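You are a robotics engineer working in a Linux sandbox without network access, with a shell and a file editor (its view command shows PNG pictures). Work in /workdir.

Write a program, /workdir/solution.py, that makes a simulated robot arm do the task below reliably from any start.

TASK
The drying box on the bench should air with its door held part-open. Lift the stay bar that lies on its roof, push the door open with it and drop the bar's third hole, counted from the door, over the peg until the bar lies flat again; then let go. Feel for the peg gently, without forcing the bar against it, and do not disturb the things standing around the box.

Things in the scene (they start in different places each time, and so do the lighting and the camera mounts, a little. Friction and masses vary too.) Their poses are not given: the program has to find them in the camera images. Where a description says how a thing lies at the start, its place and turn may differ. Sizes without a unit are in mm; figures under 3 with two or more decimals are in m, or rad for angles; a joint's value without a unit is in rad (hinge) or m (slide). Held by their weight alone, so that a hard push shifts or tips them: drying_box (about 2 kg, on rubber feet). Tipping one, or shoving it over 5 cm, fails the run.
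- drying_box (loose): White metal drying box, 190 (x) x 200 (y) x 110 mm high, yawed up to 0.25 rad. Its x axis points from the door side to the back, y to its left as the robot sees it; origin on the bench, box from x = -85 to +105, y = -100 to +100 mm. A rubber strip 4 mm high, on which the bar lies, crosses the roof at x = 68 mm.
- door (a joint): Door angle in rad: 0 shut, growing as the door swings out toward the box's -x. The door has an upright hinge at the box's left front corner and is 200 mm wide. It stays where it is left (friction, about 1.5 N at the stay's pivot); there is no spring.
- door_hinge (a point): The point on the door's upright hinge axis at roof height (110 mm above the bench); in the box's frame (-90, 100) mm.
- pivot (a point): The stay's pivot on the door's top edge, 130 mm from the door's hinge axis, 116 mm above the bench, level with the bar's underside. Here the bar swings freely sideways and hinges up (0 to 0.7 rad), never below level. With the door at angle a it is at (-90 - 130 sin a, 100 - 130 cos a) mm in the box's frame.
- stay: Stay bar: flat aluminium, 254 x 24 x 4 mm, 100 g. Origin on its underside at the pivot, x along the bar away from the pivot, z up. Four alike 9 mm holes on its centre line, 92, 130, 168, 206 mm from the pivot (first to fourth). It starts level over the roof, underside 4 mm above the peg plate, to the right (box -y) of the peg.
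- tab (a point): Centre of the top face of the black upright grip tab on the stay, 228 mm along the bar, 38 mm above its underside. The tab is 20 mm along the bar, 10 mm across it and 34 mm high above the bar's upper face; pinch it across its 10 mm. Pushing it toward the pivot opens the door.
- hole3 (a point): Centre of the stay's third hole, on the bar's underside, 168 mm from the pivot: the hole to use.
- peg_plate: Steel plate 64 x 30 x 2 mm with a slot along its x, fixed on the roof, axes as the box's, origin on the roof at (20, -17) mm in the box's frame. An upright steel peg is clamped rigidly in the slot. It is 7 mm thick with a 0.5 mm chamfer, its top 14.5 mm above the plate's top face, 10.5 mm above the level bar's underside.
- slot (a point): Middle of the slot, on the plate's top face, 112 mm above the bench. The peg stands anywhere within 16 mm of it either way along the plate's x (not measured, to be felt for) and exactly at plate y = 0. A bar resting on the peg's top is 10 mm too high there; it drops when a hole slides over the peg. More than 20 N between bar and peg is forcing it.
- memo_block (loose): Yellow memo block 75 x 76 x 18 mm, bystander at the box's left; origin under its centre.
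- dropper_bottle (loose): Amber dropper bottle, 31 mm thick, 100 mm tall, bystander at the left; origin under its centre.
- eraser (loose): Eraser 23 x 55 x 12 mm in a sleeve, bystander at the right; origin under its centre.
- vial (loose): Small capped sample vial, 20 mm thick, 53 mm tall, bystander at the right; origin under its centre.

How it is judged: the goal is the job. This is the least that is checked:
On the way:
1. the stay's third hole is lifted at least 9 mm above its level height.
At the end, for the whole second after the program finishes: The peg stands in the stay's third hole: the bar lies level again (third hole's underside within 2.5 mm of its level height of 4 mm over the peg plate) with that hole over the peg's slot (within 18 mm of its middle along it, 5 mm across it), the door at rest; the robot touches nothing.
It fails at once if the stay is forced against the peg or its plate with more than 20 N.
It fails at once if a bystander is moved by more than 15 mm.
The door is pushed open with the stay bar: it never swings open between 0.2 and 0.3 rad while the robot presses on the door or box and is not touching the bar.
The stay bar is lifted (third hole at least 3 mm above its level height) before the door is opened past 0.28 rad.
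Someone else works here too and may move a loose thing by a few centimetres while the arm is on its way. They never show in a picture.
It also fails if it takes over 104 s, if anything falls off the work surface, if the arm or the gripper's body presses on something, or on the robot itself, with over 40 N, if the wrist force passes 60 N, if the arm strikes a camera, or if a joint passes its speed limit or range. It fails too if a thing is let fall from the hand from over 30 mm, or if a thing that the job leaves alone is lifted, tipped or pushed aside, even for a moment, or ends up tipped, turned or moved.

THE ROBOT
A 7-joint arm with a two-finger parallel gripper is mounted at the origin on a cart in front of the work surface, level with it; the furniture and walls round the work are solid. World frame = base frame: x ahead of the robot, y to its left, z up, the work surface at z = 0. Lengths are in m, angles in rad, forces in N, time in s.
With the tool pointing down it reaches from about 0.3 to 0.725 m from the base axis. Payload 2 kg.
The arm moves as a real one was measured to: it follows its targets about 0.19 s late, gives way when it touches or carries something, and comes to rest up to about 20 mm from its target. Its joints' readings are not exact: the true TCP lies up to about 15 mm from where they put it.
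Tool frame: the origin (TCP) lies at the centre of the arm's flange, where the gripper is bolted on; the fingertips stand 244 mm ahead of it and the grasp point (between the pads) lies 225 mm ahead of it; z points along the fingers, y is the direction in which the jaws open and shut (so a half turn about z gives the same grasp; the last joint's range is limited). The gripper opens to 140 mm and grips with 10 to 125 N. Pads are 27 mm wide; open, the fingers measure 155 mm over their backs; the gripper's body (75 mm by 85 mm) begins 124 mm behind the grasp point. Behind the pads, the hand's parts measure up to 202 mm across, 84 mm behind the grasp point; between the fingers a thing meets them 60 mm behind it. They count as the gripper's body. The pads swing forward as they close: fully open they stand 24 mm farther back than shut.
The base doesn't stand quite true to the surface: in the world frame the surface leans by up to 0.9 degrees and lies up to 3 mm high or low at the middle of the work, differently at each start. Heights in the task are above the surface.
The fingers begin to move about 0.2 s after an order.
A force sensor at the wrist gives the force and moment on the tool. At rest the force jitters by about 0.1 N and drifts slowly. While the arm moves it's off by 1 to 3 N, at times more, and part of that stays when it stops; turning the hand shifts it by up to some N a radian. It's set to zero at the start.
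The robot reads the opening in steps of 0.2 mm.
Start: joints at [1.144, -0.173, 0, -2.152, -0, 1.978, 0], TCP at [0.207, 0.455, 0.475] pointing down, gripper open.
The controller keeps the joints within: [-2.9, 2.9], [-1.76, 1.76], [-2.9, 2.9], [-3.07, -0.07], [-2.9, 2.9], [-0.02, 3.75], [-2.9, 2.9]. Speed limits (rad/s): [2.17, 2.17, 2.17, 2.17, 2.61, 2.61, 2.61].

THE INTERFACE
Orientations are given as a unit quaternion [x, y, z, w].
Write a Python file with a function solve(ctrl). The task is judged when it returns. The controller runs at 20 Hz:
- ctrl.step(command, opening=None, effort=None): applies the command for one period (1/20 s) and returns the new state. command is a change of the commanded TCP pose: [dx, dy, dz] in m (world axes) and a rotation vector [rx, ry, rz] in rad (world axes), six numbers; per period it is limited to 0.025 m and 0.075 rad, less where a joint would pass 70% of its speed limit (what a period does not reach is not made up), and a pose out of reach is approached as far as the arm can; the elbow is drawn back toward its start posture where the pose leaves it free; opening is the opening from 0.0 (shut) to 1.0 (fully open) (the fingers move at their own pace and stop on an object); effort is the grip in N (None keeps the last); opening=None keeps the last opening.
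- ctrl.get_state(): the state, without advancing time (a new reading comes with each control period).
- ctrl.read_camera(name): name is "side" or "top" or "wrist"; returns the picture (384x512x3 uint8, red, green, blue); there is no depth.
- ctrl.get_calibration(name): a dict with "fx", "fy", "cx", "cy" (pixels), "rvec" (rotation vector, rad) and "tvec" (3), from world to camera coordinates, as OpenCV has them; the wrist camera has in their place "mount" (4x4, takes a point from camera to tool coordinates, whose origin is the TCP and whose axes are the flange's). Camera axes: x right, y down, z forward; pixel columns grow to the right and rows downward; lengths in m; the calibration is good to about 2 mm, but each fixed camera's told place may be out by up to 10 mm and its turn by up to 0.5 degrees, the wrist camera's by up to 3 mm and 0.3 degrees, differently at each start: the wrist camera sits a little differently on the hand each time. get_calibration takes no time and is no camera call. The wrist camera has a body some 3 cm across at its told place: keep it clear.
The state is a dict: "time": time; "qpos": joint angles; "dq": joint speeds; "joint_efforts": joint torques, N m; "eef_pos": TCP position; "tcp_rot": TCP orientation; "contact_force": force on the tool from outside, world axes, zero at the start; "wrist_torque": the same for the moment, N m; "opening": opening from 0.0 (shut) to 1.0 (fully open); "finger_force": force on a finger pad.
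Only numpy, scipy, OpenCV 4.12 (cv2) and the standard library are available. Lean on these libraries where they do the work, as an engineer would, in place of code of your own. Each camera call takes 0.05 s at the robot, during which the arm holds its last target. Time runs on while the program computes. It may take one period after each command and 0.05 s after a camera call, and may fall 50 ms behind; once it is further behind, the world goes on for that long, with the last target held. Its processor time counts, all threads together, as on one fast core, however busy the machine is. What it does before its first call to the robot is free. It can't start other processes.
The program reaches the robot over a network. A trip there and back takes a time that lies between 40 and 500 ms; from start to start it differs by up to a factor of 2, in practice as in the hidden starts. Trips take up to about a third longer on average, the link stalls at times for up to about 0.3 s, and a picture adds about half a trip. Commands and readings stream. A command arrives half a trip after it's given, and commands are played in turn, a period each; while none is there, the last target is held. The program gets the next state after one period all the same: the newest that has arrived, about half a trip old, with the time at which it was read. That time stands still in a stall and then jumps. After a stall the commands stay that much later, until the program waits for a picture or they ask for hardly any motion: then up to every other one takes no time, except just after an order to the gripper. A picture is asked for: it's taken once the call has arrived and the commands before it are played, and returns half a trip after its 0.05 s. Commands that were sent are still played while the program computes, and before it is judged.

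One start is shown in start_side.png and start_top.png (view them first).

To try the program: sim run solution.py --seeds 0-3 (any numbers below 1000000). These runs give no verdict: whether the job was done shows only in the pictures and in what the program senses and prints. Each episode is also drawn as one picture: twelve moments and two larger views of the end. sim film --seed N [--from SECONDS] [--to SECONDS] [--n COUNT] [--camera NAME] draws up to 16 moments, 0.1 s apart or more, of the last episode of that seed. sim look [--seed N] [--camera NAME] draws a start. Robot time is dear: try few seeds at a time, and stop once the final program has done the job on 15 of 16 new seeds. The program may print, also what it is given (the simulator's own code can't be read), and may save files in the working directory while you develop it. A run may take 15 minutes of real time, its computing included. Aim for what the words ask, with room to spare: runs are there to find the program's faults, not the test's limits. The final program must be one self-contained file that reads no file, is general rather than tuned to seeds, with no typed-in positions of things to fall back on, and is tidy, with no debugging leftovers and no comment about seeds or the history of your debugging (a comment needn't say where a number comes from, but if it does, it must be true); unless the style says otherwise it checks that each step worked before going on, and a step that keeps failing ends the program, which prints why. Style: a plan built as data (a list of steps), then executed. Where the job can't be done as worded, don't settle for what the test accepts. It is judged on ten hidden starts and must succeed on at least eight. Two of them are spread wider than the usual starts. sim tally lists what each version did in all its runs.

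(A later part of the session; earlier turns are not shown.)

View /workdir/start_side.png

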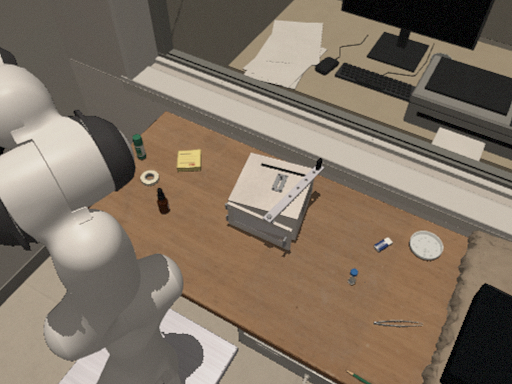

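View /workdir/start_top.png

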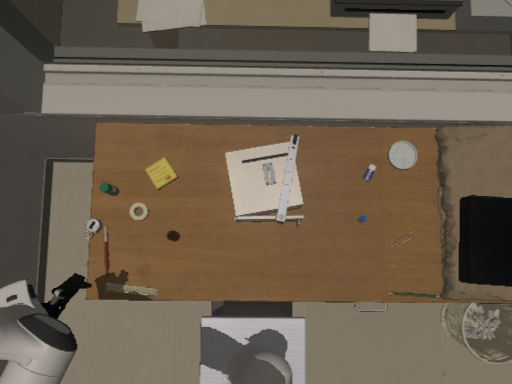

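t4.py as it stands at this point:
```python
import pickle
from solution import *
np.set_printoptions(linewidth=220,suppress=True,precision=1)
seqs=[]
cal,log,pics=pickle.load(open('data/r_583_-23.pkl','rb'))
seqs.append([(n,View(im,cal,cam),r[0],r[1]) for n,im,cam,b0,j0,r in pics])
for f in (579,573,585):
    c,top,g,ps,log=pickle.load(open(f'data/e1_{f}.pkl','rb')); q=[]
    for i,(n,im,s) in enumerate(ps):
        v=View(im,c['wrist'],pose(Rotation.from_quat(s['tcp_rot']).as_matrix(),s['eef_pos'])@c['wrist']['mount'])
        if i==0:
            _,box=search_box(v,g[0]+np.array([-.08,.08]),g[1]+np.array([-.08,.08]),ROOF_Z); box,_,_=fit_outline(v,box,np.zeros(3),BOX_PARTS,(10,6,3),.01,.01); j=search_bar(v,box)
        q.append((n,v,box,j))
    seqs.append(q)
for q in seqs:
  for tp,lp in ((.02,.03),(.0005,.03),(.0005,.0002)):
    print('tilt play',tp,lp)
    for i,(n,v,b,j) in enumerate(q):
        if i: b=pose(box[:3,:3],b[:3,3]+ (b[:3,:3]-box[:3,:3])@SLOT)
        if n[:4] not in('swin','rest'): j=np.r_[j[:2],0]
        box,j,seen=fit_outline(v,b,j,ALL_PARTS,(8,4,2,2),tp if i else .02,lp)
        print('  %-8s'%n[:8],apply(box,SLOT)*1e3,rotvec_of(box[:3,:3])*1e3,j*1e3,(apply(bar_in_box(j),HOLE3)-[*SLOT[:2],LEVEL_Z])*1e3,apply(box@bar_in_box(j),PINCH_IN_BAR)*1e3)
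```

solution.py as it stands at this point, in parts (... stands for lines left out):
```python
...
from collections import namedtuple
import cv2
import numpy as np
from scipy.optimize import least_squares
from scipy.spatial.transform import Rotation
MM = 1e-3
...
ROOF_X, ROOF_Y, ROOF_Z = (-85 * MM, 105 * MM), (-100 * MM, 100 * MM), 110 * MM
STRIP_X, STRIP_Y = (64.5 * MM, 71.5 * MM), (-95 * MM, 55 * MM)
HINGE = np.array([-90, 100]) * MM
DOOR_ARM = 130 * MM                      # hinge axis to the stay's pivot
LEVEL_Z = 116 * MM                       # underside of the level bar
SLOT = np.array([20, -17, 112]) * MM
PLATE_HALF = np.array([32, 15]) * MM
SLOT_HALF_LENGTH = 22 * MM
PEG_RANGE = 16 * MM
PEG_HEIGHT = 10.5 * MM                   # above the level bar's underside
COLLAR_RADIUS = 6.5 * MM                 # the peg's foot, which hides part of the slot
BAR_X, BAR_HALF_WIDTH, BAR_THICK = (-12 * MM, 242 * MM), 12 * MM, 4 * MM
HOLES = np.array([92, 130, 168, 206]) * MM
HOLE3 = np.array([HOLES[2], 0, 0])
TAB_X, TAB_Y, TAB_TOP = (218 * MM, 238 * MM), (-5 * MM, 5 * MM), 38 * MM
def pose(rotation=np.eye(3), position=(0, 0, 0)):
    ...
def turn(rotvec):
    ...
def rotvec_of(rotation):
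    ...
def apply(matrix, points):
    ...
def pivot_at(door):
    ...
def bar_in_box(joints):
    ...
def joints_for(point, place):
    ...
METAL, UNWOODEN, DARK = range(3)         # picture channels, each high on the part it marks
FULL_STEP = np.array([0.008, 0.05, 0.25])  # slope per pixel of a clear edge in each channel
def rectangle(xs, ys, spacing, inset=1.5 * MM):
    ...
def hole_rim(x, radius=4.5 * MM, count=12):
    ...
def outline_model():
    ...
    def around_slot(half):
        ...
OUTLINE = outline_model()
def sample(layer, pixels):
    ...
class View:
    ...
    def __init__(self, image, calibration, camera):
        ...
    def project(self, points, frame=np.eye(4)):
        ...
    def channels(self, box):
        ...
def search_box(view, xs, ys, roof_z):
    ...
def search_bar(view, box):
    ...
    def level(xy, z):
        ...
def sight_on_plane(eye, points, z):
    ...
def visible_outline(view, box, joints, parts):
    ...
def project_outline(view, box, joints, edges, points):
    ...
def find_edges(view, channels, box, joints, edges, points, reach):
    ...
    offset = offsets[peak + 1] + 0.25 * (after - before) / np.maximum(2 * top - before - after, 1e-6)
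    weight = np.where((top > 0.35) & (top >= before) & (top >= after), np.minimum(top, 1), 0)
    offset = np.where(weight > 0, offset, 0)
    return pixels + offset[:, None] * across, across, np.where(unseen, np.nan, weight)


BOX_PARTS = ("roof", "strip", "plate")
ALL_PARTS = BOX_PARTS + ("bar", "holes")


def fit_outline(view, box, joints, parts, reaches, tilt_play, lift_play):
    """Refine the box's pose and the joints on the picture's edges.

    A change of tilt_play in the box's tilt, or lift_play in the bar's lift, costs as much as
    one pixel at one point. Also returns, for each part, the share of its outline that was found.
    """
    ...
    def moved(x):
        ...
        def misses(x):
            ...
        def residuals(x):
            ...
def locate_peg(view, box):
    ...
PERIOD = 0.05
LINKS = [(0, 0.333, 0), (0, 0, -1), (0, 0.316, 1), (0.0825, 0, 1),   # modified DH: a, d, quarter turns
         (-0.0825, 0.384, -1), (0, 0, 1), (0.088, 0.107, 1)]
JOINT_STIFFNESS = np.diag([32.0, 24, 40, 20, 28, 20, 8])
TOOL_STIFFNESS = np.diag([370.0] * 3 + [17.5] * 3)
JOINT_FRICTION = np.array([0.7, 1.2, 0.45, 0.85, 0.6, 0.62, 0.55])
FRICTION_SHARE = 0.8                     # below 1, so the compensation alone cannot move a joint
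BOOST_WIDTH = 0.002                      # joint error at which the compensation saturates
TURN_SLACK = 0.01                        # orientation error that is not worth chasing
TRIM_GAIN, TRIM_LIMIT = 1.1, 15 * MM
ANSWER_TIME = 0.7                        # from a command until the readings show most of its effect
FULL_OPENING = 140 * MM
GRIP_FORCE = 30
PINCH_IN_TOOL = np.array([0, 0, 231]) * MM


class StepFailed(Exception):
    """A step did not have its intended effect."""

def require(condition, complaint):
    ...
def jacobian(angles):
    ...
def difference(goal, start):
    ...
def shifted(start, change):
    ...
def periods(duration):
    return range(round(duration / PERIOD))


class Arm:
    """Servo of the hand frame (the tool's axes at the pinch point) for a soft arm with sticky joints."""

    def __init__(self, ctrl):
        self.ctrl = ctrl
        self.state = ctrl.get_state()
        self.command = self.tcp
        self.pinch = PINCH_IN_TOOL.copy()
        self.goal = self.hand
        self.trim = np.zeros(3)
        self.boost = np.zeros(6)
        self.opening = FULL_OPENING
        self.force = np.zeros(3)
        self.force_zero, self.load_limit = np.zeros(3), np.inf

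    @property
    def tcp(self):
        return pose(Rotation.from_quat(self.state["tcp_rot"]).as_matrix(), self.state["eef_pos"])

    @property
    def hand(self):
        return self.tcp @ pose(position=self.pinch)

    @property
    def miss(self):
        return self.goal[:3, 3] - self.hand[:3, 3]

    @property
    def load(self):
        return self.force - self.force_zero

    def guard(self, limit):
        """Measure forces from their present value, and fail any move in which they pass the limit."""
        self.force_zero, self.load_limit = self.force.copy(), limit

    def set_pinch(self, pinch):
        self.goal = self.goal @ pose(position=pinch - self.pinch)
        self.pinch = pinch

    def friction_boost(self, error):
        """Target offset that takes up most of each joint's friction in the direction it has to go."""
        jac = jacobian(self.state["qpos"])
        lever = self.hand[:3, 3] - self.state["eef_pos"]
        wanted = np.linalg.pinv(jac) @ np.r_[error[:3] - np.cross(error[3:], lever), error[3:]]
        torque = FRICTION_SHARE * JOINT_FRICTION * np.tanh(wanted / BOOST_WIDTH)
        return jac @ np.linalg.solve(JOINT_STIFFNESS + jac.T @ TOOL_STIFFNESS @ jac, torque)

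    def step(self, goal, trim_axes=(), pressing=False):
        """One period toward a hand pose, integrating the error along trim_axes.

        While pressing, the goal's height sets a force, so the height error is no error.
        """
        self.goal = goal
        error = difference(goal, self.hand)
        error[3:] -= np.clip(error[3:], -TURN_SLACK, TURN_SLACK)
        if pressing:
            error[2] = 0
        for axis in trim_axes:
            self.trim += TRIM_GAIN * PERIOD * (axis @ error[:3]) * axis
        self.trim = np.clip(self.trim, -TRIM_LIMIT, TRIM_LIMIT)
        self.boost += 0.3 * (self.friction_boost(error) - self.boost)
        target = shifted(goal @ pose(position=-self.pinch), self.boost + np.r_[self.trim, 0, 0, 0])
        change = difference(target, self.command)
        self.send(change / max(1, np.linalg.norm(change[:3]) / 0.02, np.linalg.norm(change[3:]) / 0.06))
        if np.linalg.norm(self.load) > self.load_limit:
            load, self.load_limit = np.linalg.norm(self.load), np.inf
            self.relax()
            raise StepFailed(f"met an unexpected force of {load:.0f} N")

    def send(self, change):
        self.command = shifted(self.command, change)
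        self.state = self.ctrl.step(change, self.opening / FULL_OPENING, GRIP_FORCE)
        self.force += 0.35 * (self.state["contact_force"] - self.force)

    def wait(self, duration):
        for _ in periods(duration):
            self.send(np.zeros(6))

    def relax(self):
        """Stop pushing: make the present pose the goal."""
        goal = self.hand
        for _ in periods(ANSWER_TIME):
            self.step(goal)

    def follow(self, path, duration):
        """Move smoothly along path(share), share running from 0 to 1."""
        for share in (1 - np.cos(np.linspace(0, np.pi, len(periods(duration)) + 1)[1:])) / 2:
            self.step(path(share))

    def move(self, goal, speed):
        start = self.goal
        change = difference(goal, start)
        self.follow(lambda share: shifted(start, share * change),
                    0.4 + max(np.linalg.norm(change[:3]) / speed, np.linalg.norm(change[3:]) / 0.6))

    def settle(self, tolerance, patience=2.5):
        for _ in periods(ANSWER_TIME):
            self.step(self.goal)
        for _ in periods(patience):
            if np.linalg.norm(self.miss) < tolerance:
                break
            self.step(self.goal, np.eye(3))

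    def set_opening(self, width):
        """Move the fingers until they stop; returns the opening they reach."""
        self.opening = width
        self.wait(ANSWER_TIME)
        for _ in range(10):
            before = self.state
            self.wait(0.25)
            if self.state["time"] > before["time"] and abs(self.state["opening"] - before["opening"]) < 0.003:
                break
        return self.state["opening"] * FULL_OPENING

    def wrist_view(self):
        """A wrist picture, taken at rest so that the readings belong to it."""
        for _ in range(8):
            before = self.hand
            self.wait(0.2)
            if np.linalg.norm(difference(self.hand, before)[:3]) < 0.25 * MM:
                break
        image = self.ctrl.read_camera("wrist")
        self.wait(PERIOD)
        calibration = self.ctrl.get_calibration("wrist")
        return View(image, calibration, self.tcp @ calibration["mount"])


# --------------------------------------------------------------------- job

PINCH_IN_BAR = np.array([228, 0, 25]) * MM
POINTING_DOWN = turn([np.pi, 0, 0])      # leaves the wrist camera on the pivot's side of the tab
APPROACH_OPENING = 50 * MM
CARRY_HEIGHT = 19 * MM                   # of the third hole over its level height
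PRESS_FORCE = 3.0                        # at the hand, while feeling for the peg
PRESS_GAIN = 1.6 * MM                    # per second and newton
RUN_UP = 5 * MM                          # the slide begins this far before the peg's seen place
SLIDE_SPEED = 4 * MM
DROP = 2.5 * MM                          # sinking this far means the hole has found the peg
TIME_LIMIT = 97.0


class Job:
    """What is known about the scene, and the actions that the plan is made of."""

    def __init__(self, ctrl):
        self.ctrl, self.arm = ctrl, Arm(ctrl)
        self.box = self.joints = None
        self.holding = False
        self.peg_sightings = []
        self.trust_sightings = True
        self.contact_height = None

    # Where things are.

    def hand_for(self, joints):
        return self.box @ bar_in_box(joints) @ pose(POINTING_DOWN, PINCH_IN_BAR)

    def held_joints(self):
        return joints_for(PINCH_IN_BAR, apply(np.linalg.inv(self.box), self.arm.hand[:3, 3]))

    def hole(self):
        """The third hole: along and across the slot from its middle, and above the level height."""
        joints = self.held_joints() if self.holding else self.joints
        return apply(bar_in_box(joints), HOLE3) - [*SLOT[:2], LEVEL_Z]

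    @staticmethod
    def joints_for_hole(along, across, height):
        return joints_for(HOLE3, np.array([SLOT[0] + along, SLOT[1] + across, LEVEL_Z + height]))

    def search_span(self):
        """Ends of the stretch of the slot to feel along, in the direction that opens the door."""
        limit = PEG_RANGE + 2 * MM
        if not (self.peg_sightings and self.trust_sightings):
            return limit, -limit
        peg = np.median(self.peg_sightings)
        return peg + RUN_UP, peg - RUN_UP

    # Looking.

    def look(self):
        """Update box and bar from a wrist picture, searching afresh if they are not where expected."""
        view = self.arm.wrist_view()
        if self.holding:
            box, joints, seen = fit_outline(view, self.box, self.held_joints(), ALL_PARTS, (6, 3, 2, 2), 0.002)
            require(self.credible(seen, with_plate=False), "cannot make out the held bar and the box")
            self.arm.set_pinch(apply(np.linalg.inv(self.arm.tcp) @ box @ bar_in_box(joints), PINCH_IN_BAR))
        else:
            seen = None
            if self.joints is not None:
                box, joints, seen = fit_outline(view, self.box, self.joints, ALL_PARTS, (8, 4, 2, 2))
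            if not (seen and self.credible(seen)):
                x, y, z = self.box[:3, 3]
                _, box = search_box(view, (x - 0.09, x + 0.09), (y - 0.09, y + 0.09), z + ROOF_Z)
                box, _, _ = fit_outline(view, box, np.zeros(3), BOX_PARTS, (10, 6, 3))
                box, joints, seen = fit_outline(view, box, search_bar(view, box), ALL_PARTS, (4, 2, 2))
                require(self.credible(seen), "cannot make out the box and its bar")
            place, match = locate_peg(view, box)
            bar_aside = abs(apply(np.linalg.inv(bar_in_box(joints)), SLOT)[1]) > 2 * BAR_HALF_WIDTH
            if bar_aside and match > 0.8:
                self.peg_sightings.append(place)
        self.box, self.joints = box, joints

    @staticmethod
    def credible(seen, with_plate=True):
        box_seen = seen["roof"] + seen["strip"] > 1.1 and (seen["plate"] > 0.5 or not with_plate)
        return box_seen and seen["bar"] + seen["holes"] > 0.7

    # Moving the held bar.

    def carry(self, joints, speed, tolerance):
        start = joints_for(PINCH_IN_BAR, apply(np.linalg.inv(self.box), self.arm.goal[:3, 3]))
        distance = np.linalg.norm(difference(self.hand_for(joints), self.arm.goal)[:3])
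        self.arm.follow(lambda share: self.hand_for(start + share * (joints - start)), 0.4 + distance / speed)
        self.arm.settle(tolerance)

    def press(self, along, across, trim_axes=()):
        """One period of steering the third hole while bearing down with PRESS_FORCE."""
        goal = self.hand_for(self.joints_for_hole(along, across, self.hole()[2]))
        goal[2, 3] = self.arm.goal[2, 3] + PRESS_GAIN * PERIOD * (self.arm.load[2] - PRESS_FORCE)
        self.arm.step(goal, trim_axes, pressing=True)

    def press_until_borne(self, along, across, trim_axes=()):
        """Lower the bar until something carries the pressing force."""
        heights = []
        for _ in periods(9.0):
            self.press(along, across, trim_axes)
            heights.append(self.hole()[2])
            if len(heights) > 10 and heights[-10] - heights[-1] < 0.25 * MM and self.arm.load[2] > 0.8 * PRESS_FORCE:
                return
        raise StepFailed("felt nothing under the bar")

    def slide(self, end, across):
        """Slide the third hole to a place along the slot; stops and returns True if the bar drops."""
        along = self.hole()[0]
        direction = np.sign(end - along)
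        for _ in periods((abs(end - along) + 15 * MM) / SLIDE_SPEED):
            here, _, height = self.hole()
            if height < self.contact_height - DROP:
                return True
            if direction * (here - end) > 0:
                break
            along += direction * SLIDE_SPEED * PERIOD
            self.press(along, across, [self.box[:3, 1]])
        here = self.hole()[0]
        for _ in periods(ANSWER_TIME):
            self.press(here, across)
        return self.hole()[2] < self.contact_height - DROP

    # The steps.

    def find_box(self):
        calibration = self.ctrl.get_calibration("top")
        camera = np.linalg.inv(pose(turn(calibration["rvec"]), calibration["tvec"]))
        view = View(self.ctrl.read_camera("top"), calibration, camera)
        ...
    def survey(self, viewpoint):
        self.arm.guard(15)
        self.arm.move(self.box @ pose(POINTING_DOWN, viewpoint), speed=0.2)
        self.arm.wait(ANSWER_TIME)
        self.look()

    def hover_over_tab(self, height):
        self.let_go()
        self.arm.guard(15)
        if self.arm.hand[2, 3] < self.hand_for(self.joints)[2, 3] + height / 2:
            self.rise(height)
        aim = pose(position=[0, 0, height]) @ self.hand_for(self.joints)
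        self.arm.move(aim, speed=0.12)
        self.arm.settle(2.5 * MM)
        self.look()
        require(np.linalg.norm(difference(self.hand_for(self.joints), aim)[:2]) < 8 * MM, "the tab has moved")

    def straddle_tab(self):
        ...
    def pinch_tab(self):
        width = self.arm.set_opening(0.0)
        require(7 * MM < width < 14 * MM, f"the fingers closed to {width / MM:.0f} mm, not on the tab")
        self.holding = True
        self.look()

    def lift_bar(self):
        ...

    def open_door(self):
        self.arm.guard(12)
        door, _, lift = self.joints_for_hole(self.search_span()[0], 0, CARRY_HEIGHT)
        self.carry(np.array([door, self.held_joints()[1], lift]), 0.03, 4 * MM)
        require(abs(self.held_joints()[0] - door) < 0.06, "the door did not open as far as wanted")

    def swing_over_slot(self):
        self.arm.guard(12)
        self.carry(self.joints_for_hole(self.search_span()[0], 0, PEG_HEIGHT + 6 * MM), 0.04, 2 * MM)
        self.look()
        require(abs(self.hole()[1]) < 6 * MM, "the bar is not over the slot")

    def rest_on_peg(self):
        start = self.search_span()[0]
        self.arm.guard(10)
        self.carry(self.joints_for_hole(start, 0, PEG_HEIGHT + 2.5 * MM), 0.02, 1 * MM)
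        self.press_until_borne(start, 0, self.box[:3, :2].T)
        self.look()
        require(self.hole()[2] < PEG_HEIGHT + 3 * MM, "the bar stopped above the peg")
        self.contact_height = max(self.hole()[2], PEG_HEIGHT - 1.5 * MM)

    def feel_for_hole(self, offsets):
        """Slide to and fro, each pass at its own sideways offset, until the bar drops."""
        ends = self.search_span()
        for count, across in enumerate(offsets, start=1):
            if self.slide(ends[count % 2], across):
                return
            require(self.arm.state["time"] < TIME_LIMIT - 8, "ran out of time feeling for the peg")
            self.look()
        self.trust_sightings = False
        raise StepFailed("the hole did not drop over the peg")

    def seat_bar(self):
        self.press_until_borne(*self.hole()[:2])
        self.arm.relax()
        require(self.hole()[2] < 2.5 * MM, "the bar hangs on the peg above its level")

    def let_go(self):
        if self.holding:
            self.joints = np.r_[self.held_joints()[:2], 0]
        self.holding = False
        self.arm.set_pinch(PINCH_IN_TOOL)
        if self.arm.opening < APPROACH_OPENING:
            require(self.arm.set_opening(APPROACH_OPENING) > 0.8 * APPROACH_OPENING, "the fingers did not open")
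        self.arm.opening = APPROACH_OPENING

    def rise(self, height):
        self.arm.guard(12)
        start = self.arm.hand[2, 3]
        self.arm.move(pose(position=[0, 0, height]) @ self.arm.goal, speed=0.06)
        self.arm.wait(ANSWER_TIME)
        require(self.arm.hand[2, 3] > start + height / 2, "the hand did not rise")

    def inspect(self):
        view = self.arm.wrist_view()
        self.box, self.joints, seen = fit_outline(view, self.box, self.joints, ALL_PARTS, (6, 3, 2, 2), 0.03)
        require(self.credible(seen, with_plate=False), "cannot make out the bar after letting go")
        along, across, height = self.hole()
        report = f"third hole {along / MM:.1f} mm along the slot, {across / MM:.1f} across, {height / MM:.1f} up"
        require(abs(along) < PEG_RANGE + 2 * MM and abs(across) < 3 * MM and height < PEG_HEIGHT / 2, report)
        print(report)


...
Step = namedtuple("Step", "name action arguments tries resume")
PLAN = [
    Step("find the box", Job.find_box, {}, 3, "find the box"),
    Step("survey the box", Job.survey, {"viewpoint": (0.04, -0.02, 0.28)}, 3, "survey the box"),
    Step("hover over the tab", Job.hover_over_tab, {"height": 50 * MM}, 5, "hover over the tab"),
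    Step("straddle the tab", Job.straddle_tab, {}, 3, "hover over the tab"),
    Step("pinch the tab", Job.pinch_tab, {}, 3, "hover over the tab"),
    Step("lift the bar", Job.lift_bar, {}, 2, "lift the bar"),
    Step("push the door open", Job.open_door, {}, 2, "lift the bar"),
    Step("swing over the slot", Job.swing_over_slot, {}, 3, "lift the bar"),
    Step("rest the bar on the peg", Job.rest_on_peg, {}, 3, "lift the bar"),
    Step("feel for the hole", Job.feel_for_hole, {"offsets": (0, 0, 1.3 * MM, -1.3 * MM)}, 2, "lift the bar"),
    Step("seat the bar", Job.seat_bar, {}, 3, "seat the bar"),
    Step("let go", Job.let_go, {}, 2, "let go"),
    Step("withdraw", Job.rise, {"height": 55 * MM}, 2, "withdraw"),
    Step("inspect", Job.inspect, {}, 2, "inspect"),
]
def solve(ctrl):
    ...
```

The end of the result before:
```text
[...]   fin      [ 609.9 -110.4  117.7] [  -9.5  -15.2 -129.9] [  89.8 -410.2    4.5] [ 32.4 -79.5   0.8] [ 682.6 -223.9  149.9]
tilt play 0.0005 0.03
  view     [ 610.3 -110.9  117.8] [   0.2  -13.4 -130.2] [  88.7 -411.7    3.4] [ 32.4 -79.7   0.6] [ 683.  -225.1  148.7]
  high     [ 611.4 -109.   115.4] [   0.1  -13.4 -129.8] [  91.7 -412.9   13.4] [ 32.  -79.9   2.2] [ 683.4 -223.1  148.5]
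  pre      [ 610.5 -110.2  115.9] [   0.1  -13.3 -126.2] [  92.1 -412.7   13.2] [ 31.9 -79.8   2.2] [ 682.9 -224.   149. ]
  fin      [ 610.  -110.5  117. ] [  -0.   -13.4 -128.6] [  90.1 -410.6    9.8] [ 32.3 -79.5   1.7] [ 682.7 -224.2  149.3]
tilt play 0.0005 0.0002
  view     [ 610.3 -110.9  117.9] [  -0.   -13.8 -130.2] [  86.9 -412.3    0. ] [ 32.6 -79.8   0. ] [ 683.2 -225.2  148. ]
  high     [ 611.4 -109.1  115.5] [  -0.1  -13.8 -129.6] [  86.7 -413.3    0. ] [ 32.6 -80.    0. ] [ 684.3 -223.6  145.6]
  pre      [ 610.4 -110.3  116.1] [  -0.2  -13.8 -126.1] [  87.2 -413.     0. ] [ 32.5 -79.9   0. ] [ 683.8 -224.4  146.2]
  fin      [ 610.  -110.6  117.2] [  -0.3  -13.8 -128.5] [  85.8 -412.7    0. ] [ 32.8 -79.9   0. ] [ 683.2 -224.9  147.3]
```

```bash
cd /workdir; cat > t5.py <<'E'
exec(open('t4.py').read().split("for q in seqs:")[0])
K=[0]
def project(self, points, frame=np.eye(4)):
    seen = apply(self.from_world @ frame, points); p=seen[..., :2] / seen[..., 2:]
    return p*(1+K[0]*(p**2).sum(-1,keepdims=True)) * self.focal + self.centre
View.project=project
for q in seqs:
  print()
  for k in (0.02,0,-.02,-.04,-.06,-.08,-.1):
    K[0]=k; out=[]; rs=[]
    for i,(n,v,b,j) in enumerate(q[:6]):
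        box,j,seen=fit_outline(v,b,j,ALL_PARTS,(8,4,2,2),.03,.05)
        e,p=visible_outline(v,box,j,ALL_PARTS); fo,ac,w=find_edges(v,v.channels(box),box,j,e,p,2); r=np.sum((fo-project_outline(v,box,j,e,p))*ac,1)
        rs.append(np.mean(np.minimum(abs(r[w>0]),.6))); out.append([apply(box,SLOT)[2],rotvec_of(box[:3,:3])[0],j[2]*.168])
    out=np.array(out)*1e3; print('%5.2f %.4f'%(k,np.mean(rs)),'z',out[:,0],'roll',out[:,1],'h',out[:,2])
E
python3 t5.py
```

```text

 0.02 0.2757 z [123.6 118.5 119.5 118.9 122.8 122.6] roll [-13.2 -37.8 -22.9 -26.3 -16.5 -17.7] h [ 3.5  1.7  2.   3.4 11.8 11.7]
 0.00 0.2650 z [124.3 120.5 121.1 120.7 124.1 123.8] roll [-10.8 -34.  -20.6 -22.1 -10.7 -12. ] h [ 3.8  1.1  1.1  2.5 11.7 11.3]
-0.02 0.2664 z [125.  122.5 123.1 122.7 125.3 125. ] roll [ -8.4 -20.8 -16.2 -17.3  -3.8  -5.6] h [ 4.   2.3  0.3  1.6 11.6 11.2]
-0.04 0.2804 z [125.7 124.6 125.2 124.8 126.5 126.3] roll [ -6.  -14.7 -11.  -12.1   2.8  -0. ] h [ 4.   1.8 -0.5  0.7 11.6 11.1]
-0.06 0.2949 z [126.5 126.6 127.4 127.  127.7 127.5] roll [ -3.4 -17.8  -5.8  -7.1   7.6   5. ] h [ 4.1 -0.2 -1.4 -0.4 11.3 11. ]
-0.08 0.3090 z [127.2 128.6 129.4 128.9 128.8 128.7] roll [ -1.  -15.9  -2.5  -5.1  11.9   9. ] h [ 3.8 -0.9 -2.3 -1.6 11.4 11. ]
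-0.10 0.3232 z [128.  130.7 131.  130.3 130.1 129.8] roll [  0.7 -13.1  -1.8  -6.   16.   13.2] h [ 4.8 -1.8 -3.1 -2.6 11.4 11.1]

 0.02 0.2899 z [123.5 119.6 119.4 122.6] roll [ -8.9 -33.6 -25.6 -15.8] h [0.1 0.4 1.3 0.4]
 0.00 0.2864 z [124.2 121.5 120.9 123.5] roll [ -5.6 -14.2 -24.1 -11.8] h [0.6 1.5 0.6 1.8]
-0.02 0.2937 z [124.9 123.4 122.4 124.5] roll [ -1.8   6.2 -15.5  -7.5] h [1.1 2.1 0.6 2.5]
-0.04 0.3151 z [125.7 126.  123.9 125.5] roll [ 1.2 26.  -5.2 -3.4] h [1.5 1.7 0.7 2.1]
-0.06 0.3357 z [126.5 128.9 125.5 126.4] roll [ 3.5 41.8 -3.2  0.7] h [1.9 0.7 0.  2.4]
-0.08 0.3174 z [127.3 126.9 127.  127.4] roll [ 5.7  1.6 -2.9  4. ] h [ 2.1  0.  -0.8  2.8]
-0.10 0.3273 z [128.1 128.4 128.5 128.3] roll [ 8.3  1.3 -1.2  6.9] h [ 2.4 -0.8 -1.4  3. ]

 0.02 0.1881 z [120.4 117.5 118.  119.3] roll [-19.6 -35.2 -41.6 -22.2] h [-0.4  0.4 -0.7  0.8]
 0.00 0.1793 z [121.1 119.6 119.2 120. ] roll [-16.3 -20.7 -24.1 -18. ] h [-0.4  0.3  0.   1.3]
-0.02 0.1927 z [121.6 121.1 120.7 120.9] roll [-12.5  -4.3  -6.1 -14.2] h [-0.2  0.8  0.7  1.7]
-0.04 0.2246 z [122.2 122.9 122.3 121.8] roll [ -8.8  12.   12.  -10.2] h [0.  1.1 1.2 1.8]
-0.06 0.2650 z [122.8 124.7 123.9 122.6] roll [-5.5 28.6 30.4 -6.9] h [0.2 1.3 1.6 1.8]
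-0.08 0.2540 z [123.4 126.8 123.8 123.5] roll [ -2.2  44.5 -10.3  -3.5] h [ 0.5  0.9 -0.8  1.7]
-0.10 0.2306 z [124.  125.3 124.8 124.3] roll [  1.  -12.9  -9.2  -0.5] h [ 0.6 -1.4 -1.2  1.9]

 0.02 0.2551 z [117.1 113.8 113.8 116.6] roll [ -2.1 -26.1 -34.4 -12. ] h [0.4 2.2 0.9 0.6]
 0.00 0.2569 z [117.8 115.9 115.6 117.6] roll [  0.2  -8.9 -15.   -9. ] h [0.6 1.9 1.7 0.8]
-0.02 0.2721 z [118.5 118.9 118.5 118.6] roll [ 2.9  5.8  2.1 -6. ] h [0.9 1.  1.7 1.1]
-0.04 0.2852 z [119.3 120.3 119.8 119.6] roll [ 5.7 26.5 -4.8 -2.8] h [1.2 1.8 0.4 1.4]
-0.06 0.3012 z [120.  121.5 121.2 120.6] roll [ 8.6 44.3 -2.9  0.6] h [ 1.5  2.  -0.1  1.7]
-0.08 0.2921 z [120.7 122.7 122.5 121.5] roll [11.4 -3.4 -1.2  4.1] h [ 1.6 -1.2 -0.6  2.1]
-0.10 0.3041 z [121.4 124.6 123.9 122.4] roll [14.1 -2.7  0.5  7.9] h [ 1.7 -1.9 -1.2  2.3]
```

```bash
cd /workdir; python3 - <<'E'
s=open('solution.py').read()
def rep(a,b):
    global s
    assert a in s,a
    s=s.replace(a,b)
def between(a,b,new):
    global s
    i=s.index(a); s=s[:i]+new+s[s.index(b,i):]
rep("GRIP_FORCE = 30","GRIP_FORCE = 12                          # light, so that the tab can pitch between the pads")
rep('''    def step(self, goal, trim_axes=(), pressing=False):
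        """One period toward a hand pose, integrating the error along trim_axes.

        While pressing, the goal's height sets a force, so the height error is no error.
        """''','''    def step(self, goal, trim_axes=(), lean=0.0):
        """One period toward a hand pose, integrating the error along trim_axes.

        lean offsets the target, which makes the soft arm push that way.
        """''')
rep('''        if pressing:
            error[2] = 0
''','')
rep("np.r_[self.trim, 0, 0, 0]","np.r_[self.trim + lean, 0, 0, 0]")
between("PINCH_IN_BAR =","TIME_LIMIT",'''PINCH_IN_BAR = np.array([228, 0, 27]) * MM
POINTING_DOWN = turn([np.pi, 0, 0])      # leaves the wrist camera on the pivot's side of the tab
APPROACH_OPENING = 50 * MM
CARRY_HEIGHT = 23 * MM                   # of the third hole over its level height
PRESS_FORCE = 2.5                        # at the hand, while feeling for the peg
PRESS_GAIN = 1.3 * MM                    # per second and newton
PRESS_FLOOR = -3 * MM                    # lowest target: the bar's level stop is too soft to press on
RUN_UP = 4 * MM                          # the slide begins this far before the peg's seen place
SLIDE_SPEED = 4 * MM
MAX_LEAD = 14 * MM                       # of the target over the hole, which limits the sliding force
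DROP = 1.3 * MM                          # sinking this far means the hole has found the peg
''')
rep("self.contact_height = None","self.press_height = self.contact_height = None")
between("    def look(self)","    @staticmethod\n    def credible",'''    def look(self):
        """Update box and bar from a wrist picture, searching afresh if they are not where expected."""
        view = self.arm.wrist_view()
        seen = None
        if self.joints is not None:
            box, joints, seen = fit_outline(view, self.box, self.joints, ALL_PARTS, (8, 4, 2, 2), KNOWN, KNOWN)
        if not (seen and self.credible(seen)):
            x, y, z = self.box[:3, 3]
            _, box = search_box(view, (x - 0.09, x + 0.09), (y - 0.09, y + 0.09), z + ROOF_Z)
            box, _, _ = fit_outline(view, box, np.zeros(3), BOX_PARTS, (10, 6, 3), LOOSE, KNOWN)
            box, joints, seen = fit_outline(view, box, search_bar(view, box), ALL_PARTS, (4, 2, 2), LOOSE, KNOWN)
            require(self.credible(seen), "cannot make out the box and its bar")
        self.box, self.joints = box, joints
        place, match = locate_peg(view, box)
        if match > 0.8 and abs(apply(np.linalg.inv(bar_in_box(joints)), SLOT)[1]) > 2 * BAR_HALF_WIDTH:
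            self.peg_sightings.append(place)

    def look_at_held_bar(self):
        """Update the box's pose and the bar's place in the hand from a wrist picture."""
        view = self.arm.wrist_view()
        box, joints, seen = fit_outline(view, self.box, self.held_joints(), ALL_PARTS, (7, 4, 2, 2), LOOSE, LOOSE)
        require(self.credible(seen, with_plate=False), "cannot make out the held bar and the box")
        self.box, self.joints = box, joints
        self.note_grasp()

    def note_grasp(self):
        self.arm.set_pinch(apply(np.linalg.inv(self.arm.tcp) @ self.box @ bar_in_box(self.joints), PINCH_IN_BAR))

''')
rep('''ALL_PARTS = BOX_PARTS + ("bar", "holes")
''','''ALL_PARTS = BOX_PARTS + ("bar", "holes")
KNOWN, LOOSE = 0.0005, 0.005             # play of an angle in the fit
''')
between("    def press(self","    # The steps",'''    def press(self, along, across, trim_axes):
        """One period of steering the third hole to a place while bearing down with PRESS_FORCE."""
        here, _, height = self.hole()
        self.press_height = max(PRESS_FLOOR, self.press_height + PRESS_GAIN * PERIOD * (self.arm.load[2] - PRESS_FORCE))
        lead = np.clip(along - here, -MAX_LEAD, MAX_LEAD)
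        near = np.clip(lead, -2 * MM, 2 * MM)      # a nearby goal keeps the sideways error true
        lean = self.box[:3, :3] @ [lead - near, 0, (self.press_height - height) * PINCH_IN_BAR[0] / HOLE3[0]]
        self.arm.step(self.hand_for(self.joints_for_hole(here + near, across, height)), trim_axes, lean)

    def dropped(self):
        return self.hole()[2] < self.contact_height - DROP

    def slide(self, end, across):
        """Slide the third hole over the peg's top to a place along the slot, or until the bar drops."""
        along = self.hole()[0]
        direction = np.sign(end - along)
        for _ in periods((abs(end - along) + MAX_LEAD) / SLIDE_SPEED + 2):
            if self.dropped() or direction * (self.hole()[0] - end) > 0:
                break
            along += direction * SLIDE_SPEED * PERIOD
            self.press(along, across, [self.box[:3, 1]])
        along = self.hole()[0]
        for _ in periods(ANSWER_TIME):
            if not self.dropped():
                self.press(along, across, ())

''')
rep('''        self.holding = True
        self.look()
''','''        self.look()
        self.note_grasp()
        self.holding = True
''')
between("    def swing_over_slot","    def let_go",'''    def swing_over_slot(self):
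        self.arm.guard(12)
        self.carry(self.joints_for_hole(self.search_span()[0] + 3 * MM, 0, CARRY_HEIGHT), 0.04, 3 * MM)
        self.look_at_held_bar()
        _, across, height = self.hole()
        require(abs(across) < 7 * MM and height > PEG_HEIGHT + 2 * MM, "the bar is not clear above the slot")

    def rest_on_peg(self):
        start = self.search_span()[0]
        self.press_height = PEG_HEIGHT + 2.5 * MM
        self.contact_height = PEG_HEIGHT - 2 * MM
        self.arm.guard(10)
        self.carry(self.joints_for_hole(start, 0, self.press_height), 0.015, 1.2 * MM)
        borne = 0
        for _ in periods(8.0):
            self.press(start, 0, self.box[:3, :2].T)
            borne = borne + 1 if self.arm.load[2] > 0.7 * PRESS_FORCE or self.press_height == PRESS_FLOOR else 0
            if self.dropped():
                self.contact_height = PEG_HEIGHT
                return
            if borne * PERIOD > 0.4 and self.hole()[2] < PEG_HEIGHT + 2.5 * MM:
                break
        self.look_at_held_bar()
        require(self.hole()[2] < PEG_HEIGHT + 2.5 * MM, "the bar stopped above the peg")
        self.contact_height = max(self.hole()[2], PEG_HEIGHT - MM)

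    def feel_for_hole(self, offsets):
        """Slide to and fro, each pass at its own sideways offset, until the bar drops."""
        ends = self.search_span()
        for count, across in enumerate(offsets, start=1):
            self.slide(ends[count % 2], across)
            if self.dropped():
                return
            require(self.arm.state["time"] < TIME_LIMIT - 8, "ran out of time feeling for the peg")
            self.look_at_held_bar()
        self.trust_sightings = False
        raise StepFailed("the hole did not drop over the peg")

    def seat_bar(self):
        """Lower the bar to its level, with the hole centred on the peg so that it does not bind."""
        along = self.hole()[0]
        if self.peg_sightings and self.trust_sightings:
            along += np.clip(np.median(self.peg_sightings) - along, -2 * MM, 2 * MM)
        level = self.contact_height - PEG_HEIGHT
        self.carry(self.joints_for_hole(along, 0, level), 0.012, 1.5 * MM)
        require(self.hole()[2] < level + 2 * MM, "the bar hangs on the peg above its level")

''')
rep("ALL_PARTS, (6, 3, 2, 2), 0.03)","ALL_PARTS, (7, 4, 2, 2), LOOSE, 0.03)")
open('solution.py','w').write(s)
E
cat solution.py dbg_tail.py > dbg.py; sim run dbg.py --seeds 0,5
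```

```text
seed 0: ran (53.17 s, 0.36 s of it while the program computed)
  peaks (forces smoothed over 0.04 s; joint_speed as a share of its limit): {'wrist_N': 3.24, 'joint_speed': 0.21}
  printed:
      0.0 find the box             miss [0. 0. 0.] maxload [0. 0. 0.] hole  pinch [  0.   0. 231.] op 140.0
         fit dbox [-0.   0.1  0.  -3.7 -3.7 -2.1] j [ 186.  -460.8    0. ] dj [-10.   -8.8   0. ] [10.  10.  10.   9.4  5.8]
      6.5 survey the box           miss [-4.1 -4.2  5.3] maxload [2.3 2.9 0.7] hole [ 16.4 -85.5   0. ] pinch [  0.   0. 231.] op 140.0
         fit dbox [-0.7  0.3 -2.5 -0.1  0.   4.3] j [ 183.  -461.6    0. ] dj [-3.  -0.8  0. ] [10.   9.6  9.4  9.2  9. ]
     12.4 hover over the tab       miss [-0.3 -0.  -0.3] maxload [0.7 1.6 0.7] hole [ 16.8 -85.7   0. ] pinch [  0.   0. 231.] op 49.9
         fit dbox [-0.   1.4  0.1 -0.1  0.   1.9] j [ 183.6 -460.8    0.1] dj [0.6 0.8 0.1] [10.  10.   8.1  9.7  9.3]
     17.2 straddle the tab         miss [-0.1 -0.5  0. ] maxload [0.5 0.4 0.4] hole [ 16.7 -85.5   0. ] pinch [  0.   0. 231.] op 49.9
         fit dbox [ 0.1  0.  -0.4 -0.   0.   0.2] j [ 184.9 -462.5    0.1] dj [ 1.3 -1.7  0. ] [10.  10.   8.5  9.4  9.1]
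     18.8 pinch the tab            miss [-0.7 -1.2 -0.2] maxload [0.3 0.7 0.2] hole [ 16.4 -85.7   0. ] pinch [ -0.7   0.4 231.3] op 9.3
     21.0 lift the bar             miss [0.2 1.2 0.7] maxload [1.3 0.8 0.4] hole [ 15.2 -86.   22.4] pinch [ -0.7   0.4 231.3] op 9.3
     23.5 push the door open       miss [-2.5  2.8 -1. ] maxload [1.3 1.  0.9] hole [ -0.3 -82.9  23.7] pinch [ -0.7   0.4 231.3] op 9.3
         fit dbox [ 0.9  2.   2.6 -0.6 -3.7 -2.6] j [316.2  27.6 130.4] dj [  8.2 -10.8  -1.8] [ 9.8 10.  10.  10.  10. ]
     30.7 swing over the slot      miss [0.1 0.7 1.1] maxload [2.4 3.2 1.9] hole [16.1 -2.  21.9] pinch [ -1.    0.5 228.8] op 9.3
         fit dbox [-0.4  0.2 -0.3 -2.5 -2.1  0.2] j [336.5  32.7  77.1] dj [-4.2 -0.2 -1.2] [ 9.9 10.  10.  10.  10. ]
     43.7 rest the bar on the peg  miss [ 0.2  0.  -0. ] maxload [2.7 2.4 2.6] hole [14.5 -0.2 12.9] pinch [ -1.    0.5 229.2] op 9.3
     45.9 feel for the hole        miss [-1.9 -0.7  0.4] maxload [3.1 2.1 3.9] hole [ 9.7  0.7 11.5] pinch [ -1.    0.5 229.2] op 9.3
     48.1 seat the bar             miss [ 0.8 -1.1  0.7] maxload [3.2 1.6 1.6] hole [9.1 0.8 1.9] pinch [ -1.    0.5 229.2] op 9.3
     49.0 let go                   miss [ 0.7 -1.1  0.4] maxload [1.6 1.5 1. ] hole [9.1 0.8 0. ] pinch [  0.   0. 231.] op 49.9
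     51.0 withdraw                 miss [ 1.1 -0.5 -0.3] maxload [0.2 0.2 0.7] hole [9.1 0.8 0. ] pinch [  0.   0. 231.] op 49.9
         fit dbox [ 0.1 -1.7  0.1 -3.1 -1.5 -1.8] j [385.2  25.9   4. ] dj [-0.3  0.8  4. ] [10. 10. 10. 10. 10.]
    third hole 9.1 mm along the slot, 0.9 across, 0.7 up
     51.7 inspect                  miss [ 1.1 -0.5 -0.3] maxload [0.2 0.2 0.4] hole [9.1 0.9 0.7] pinch [  0.   0. 231.] op 49.9
    Done after 51.7 s
    peg [ 9.8 10.1 10.2 10.2] box [583.8 -23.1  11.3]
    data/r_583_-23.pkl
seed 5: ran (40.23 s, 1.59 s of it while the program computed)
  peaks (forces smoothed over 0.04 s; joint_speed as a share of its limit): {'wrist_N': 1.09, 'joint_speed': 0.23}
  printed:
      0.0 find the box             miss [0. 0. 0.] maxload [0. 0. 0.] hole  pinch [  0.   0. 231.] op 140.0
         fit dbox [ 0.1  0.  -0.1 -1.3 -1.1  0.2] j [307.8  38.9   0. ] dj [-20.2   0.9   0. ] [9.  9.3 9.7 0.6 1.9]
      6.7 survey the box           miss [-4.9 -2.8  5.8] maxload [1.7 1.1 1.3] hole  pinch [  0.   0. 231.] op 140.0
    6.7 s: 'survey the box' failed: cannot make out the box and its bar
         fit dbox [ 0.2 -0.  -0.3 -0.2 -1.9  0.3] j [316.4  58.8   0. ] dj [-11.6  20.8   0. ] [9.  9.3 9.6 0.7 2.4]
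      8.9 survey the box           miss [-4.2 -1.5  4.2] maxload [0.2 0.4 0.3] hole  pinch [  0.   0. 231.] op 140.0
    8.9 s: 'survey the box' failed: cannot make out the box and its bar
         fit dbox [-0.1  0.   0.2 -2.3 -2.9 -0.9] j [  76.5 -413.6    0. ] dj [24.5 -3.6  0. ] [10.  10.   9.7  5.   3.2]
     11.1 survey the box           miss [-3.5 -1.1  4.2] maxload [0.4 0.1 0.2] hole [ 33.9 -80.1   0. ] pinch [  0.   0. 231.] op 140.0
         fit dbox [ 0.8  2.8 -2.6 -0.  -0.   2.1] j [  86.  -414.8    0. ] dj [ 9.5 -1.2  0. ] [10.   9.6 10.   4.8  3.8]
     16.6 hover over the tab       miss [-0.3 -0.2 -0.2] maxload [0.7 0.8 0.8] hole [ 32.6 -80.2   0. ] pinch [  0.   0. 231.] op 49.9
         fit dbox [ 0.1  1.2 -0.3 -0.  -0.   1.9] j [  86.8 -415.8    0. ] dj [ 0.8 -1.   0. ] [10.  10.  10.   4.5  1.6]
         fit dbox [-0.1 -0.1  0.2 -2.7 -1.7 -0.3] j [  87.8 -415.1    0. ] dj [-12.2   1.9   0. ] [10.  10.  10.   4.3  1.4]
     21.6 straddle the tab         miss [-0.9 -0.5  0.2] maxload [0.4 0.3 0.5] hole [ 32.6 -80.2   0. ] pinch [  0.   0. 231.] op 49.9
    21.6 s: 'straddle the tab' failed: cannot make out the box and its bar
         fit dbox [-0.  -0.1  0.2 -0.  -0.   0.1] j [  85.9 -415.2    0. ] dj [-0.1 -0.4  0. ] [10.   9.6  9.8  4.2  3.3]
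     27.1 hover over the tab       miss [-0.6  0.2  0.6] maxload [0.3 0.4 0.9] hole [ 32.6 -80.3   0. ] pinch [  0.   0. 231.] op 49.9
         fit dbox [ 0.1  1.2 -0.3 -0.  -0.   1.9] j [  87.9 -415.9    0.1] dj [ 1.9 -0.7  0. ] [10.  10.  10.   4.2  1.8]
         fit dbox [-0.1 -0.1  0.4 -2.7 -1.5 -0.2] j [  88.5 -415.2    0. ] dj [-11.5   1.8   0. ] [10.  10.  10.   4.1  1.8]
     30.1 straddle the tab         miss [ 1.4 -0.3 -0.3] maxload [0.6 0.3 0.5] hole [ 32.6 -80.3   0. ] pinch [  0.   0. 231.] op 49.9
    30.1 s: 'straddle the tab' failed: cannot make out the box and its bar
         fit dbox [ 0.  0. -0. -0. -0. -0.] j [  88.8 -414.9    0.1] dj [2.9 0.3 0. ] [10.   9.6 10.   4.   4. ]
     34.2 hover over the tab       miss [-0.1 -0.2  0.1] maxload [0.2 0.4 0.8] hole [ 32.2 -80.2   0. ] pinch [  0.   0. 231.] op 49.9
         fit dbox [ 0.3  1.  -0.2 -0.   0.   2.3] j [  85.6 -415.4    0.1] dj [-3.2 -0.4  0. ] [10. 10. 10.  4.  2.]
         fit dbox [-0.1 -0.2  0.5 -2.6 -1.5 -0. ] j [  86.1 -414.7    0. ] dj [-13.9   2.3   0. ] [10.  10.  10.   4.1  2. ]
     38.6 straddle the tab         miss [ 0.2 -0.1 -0.2] maxload [0.5 0.5 0.4] hole [ 32.2 -80.2   0. ] pinch [  0.   0. 231.] op 49.9
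    38.6 s: 'straddle the tab' failed: cannot make out the box and its bar
    Giving up at 'straddle the tab': cannot make out the box and its bar
    peg [-14.4 -14.6 -14.6 -14.6] box [594.  -91.3   3.3]
    data/r_594_-91.pkl
seed 0 drawn, picture: /workdir/pics/film_7_0.png
seed 5 drawn, picture: /workdir/pics/film_7_5.png
2 run
```

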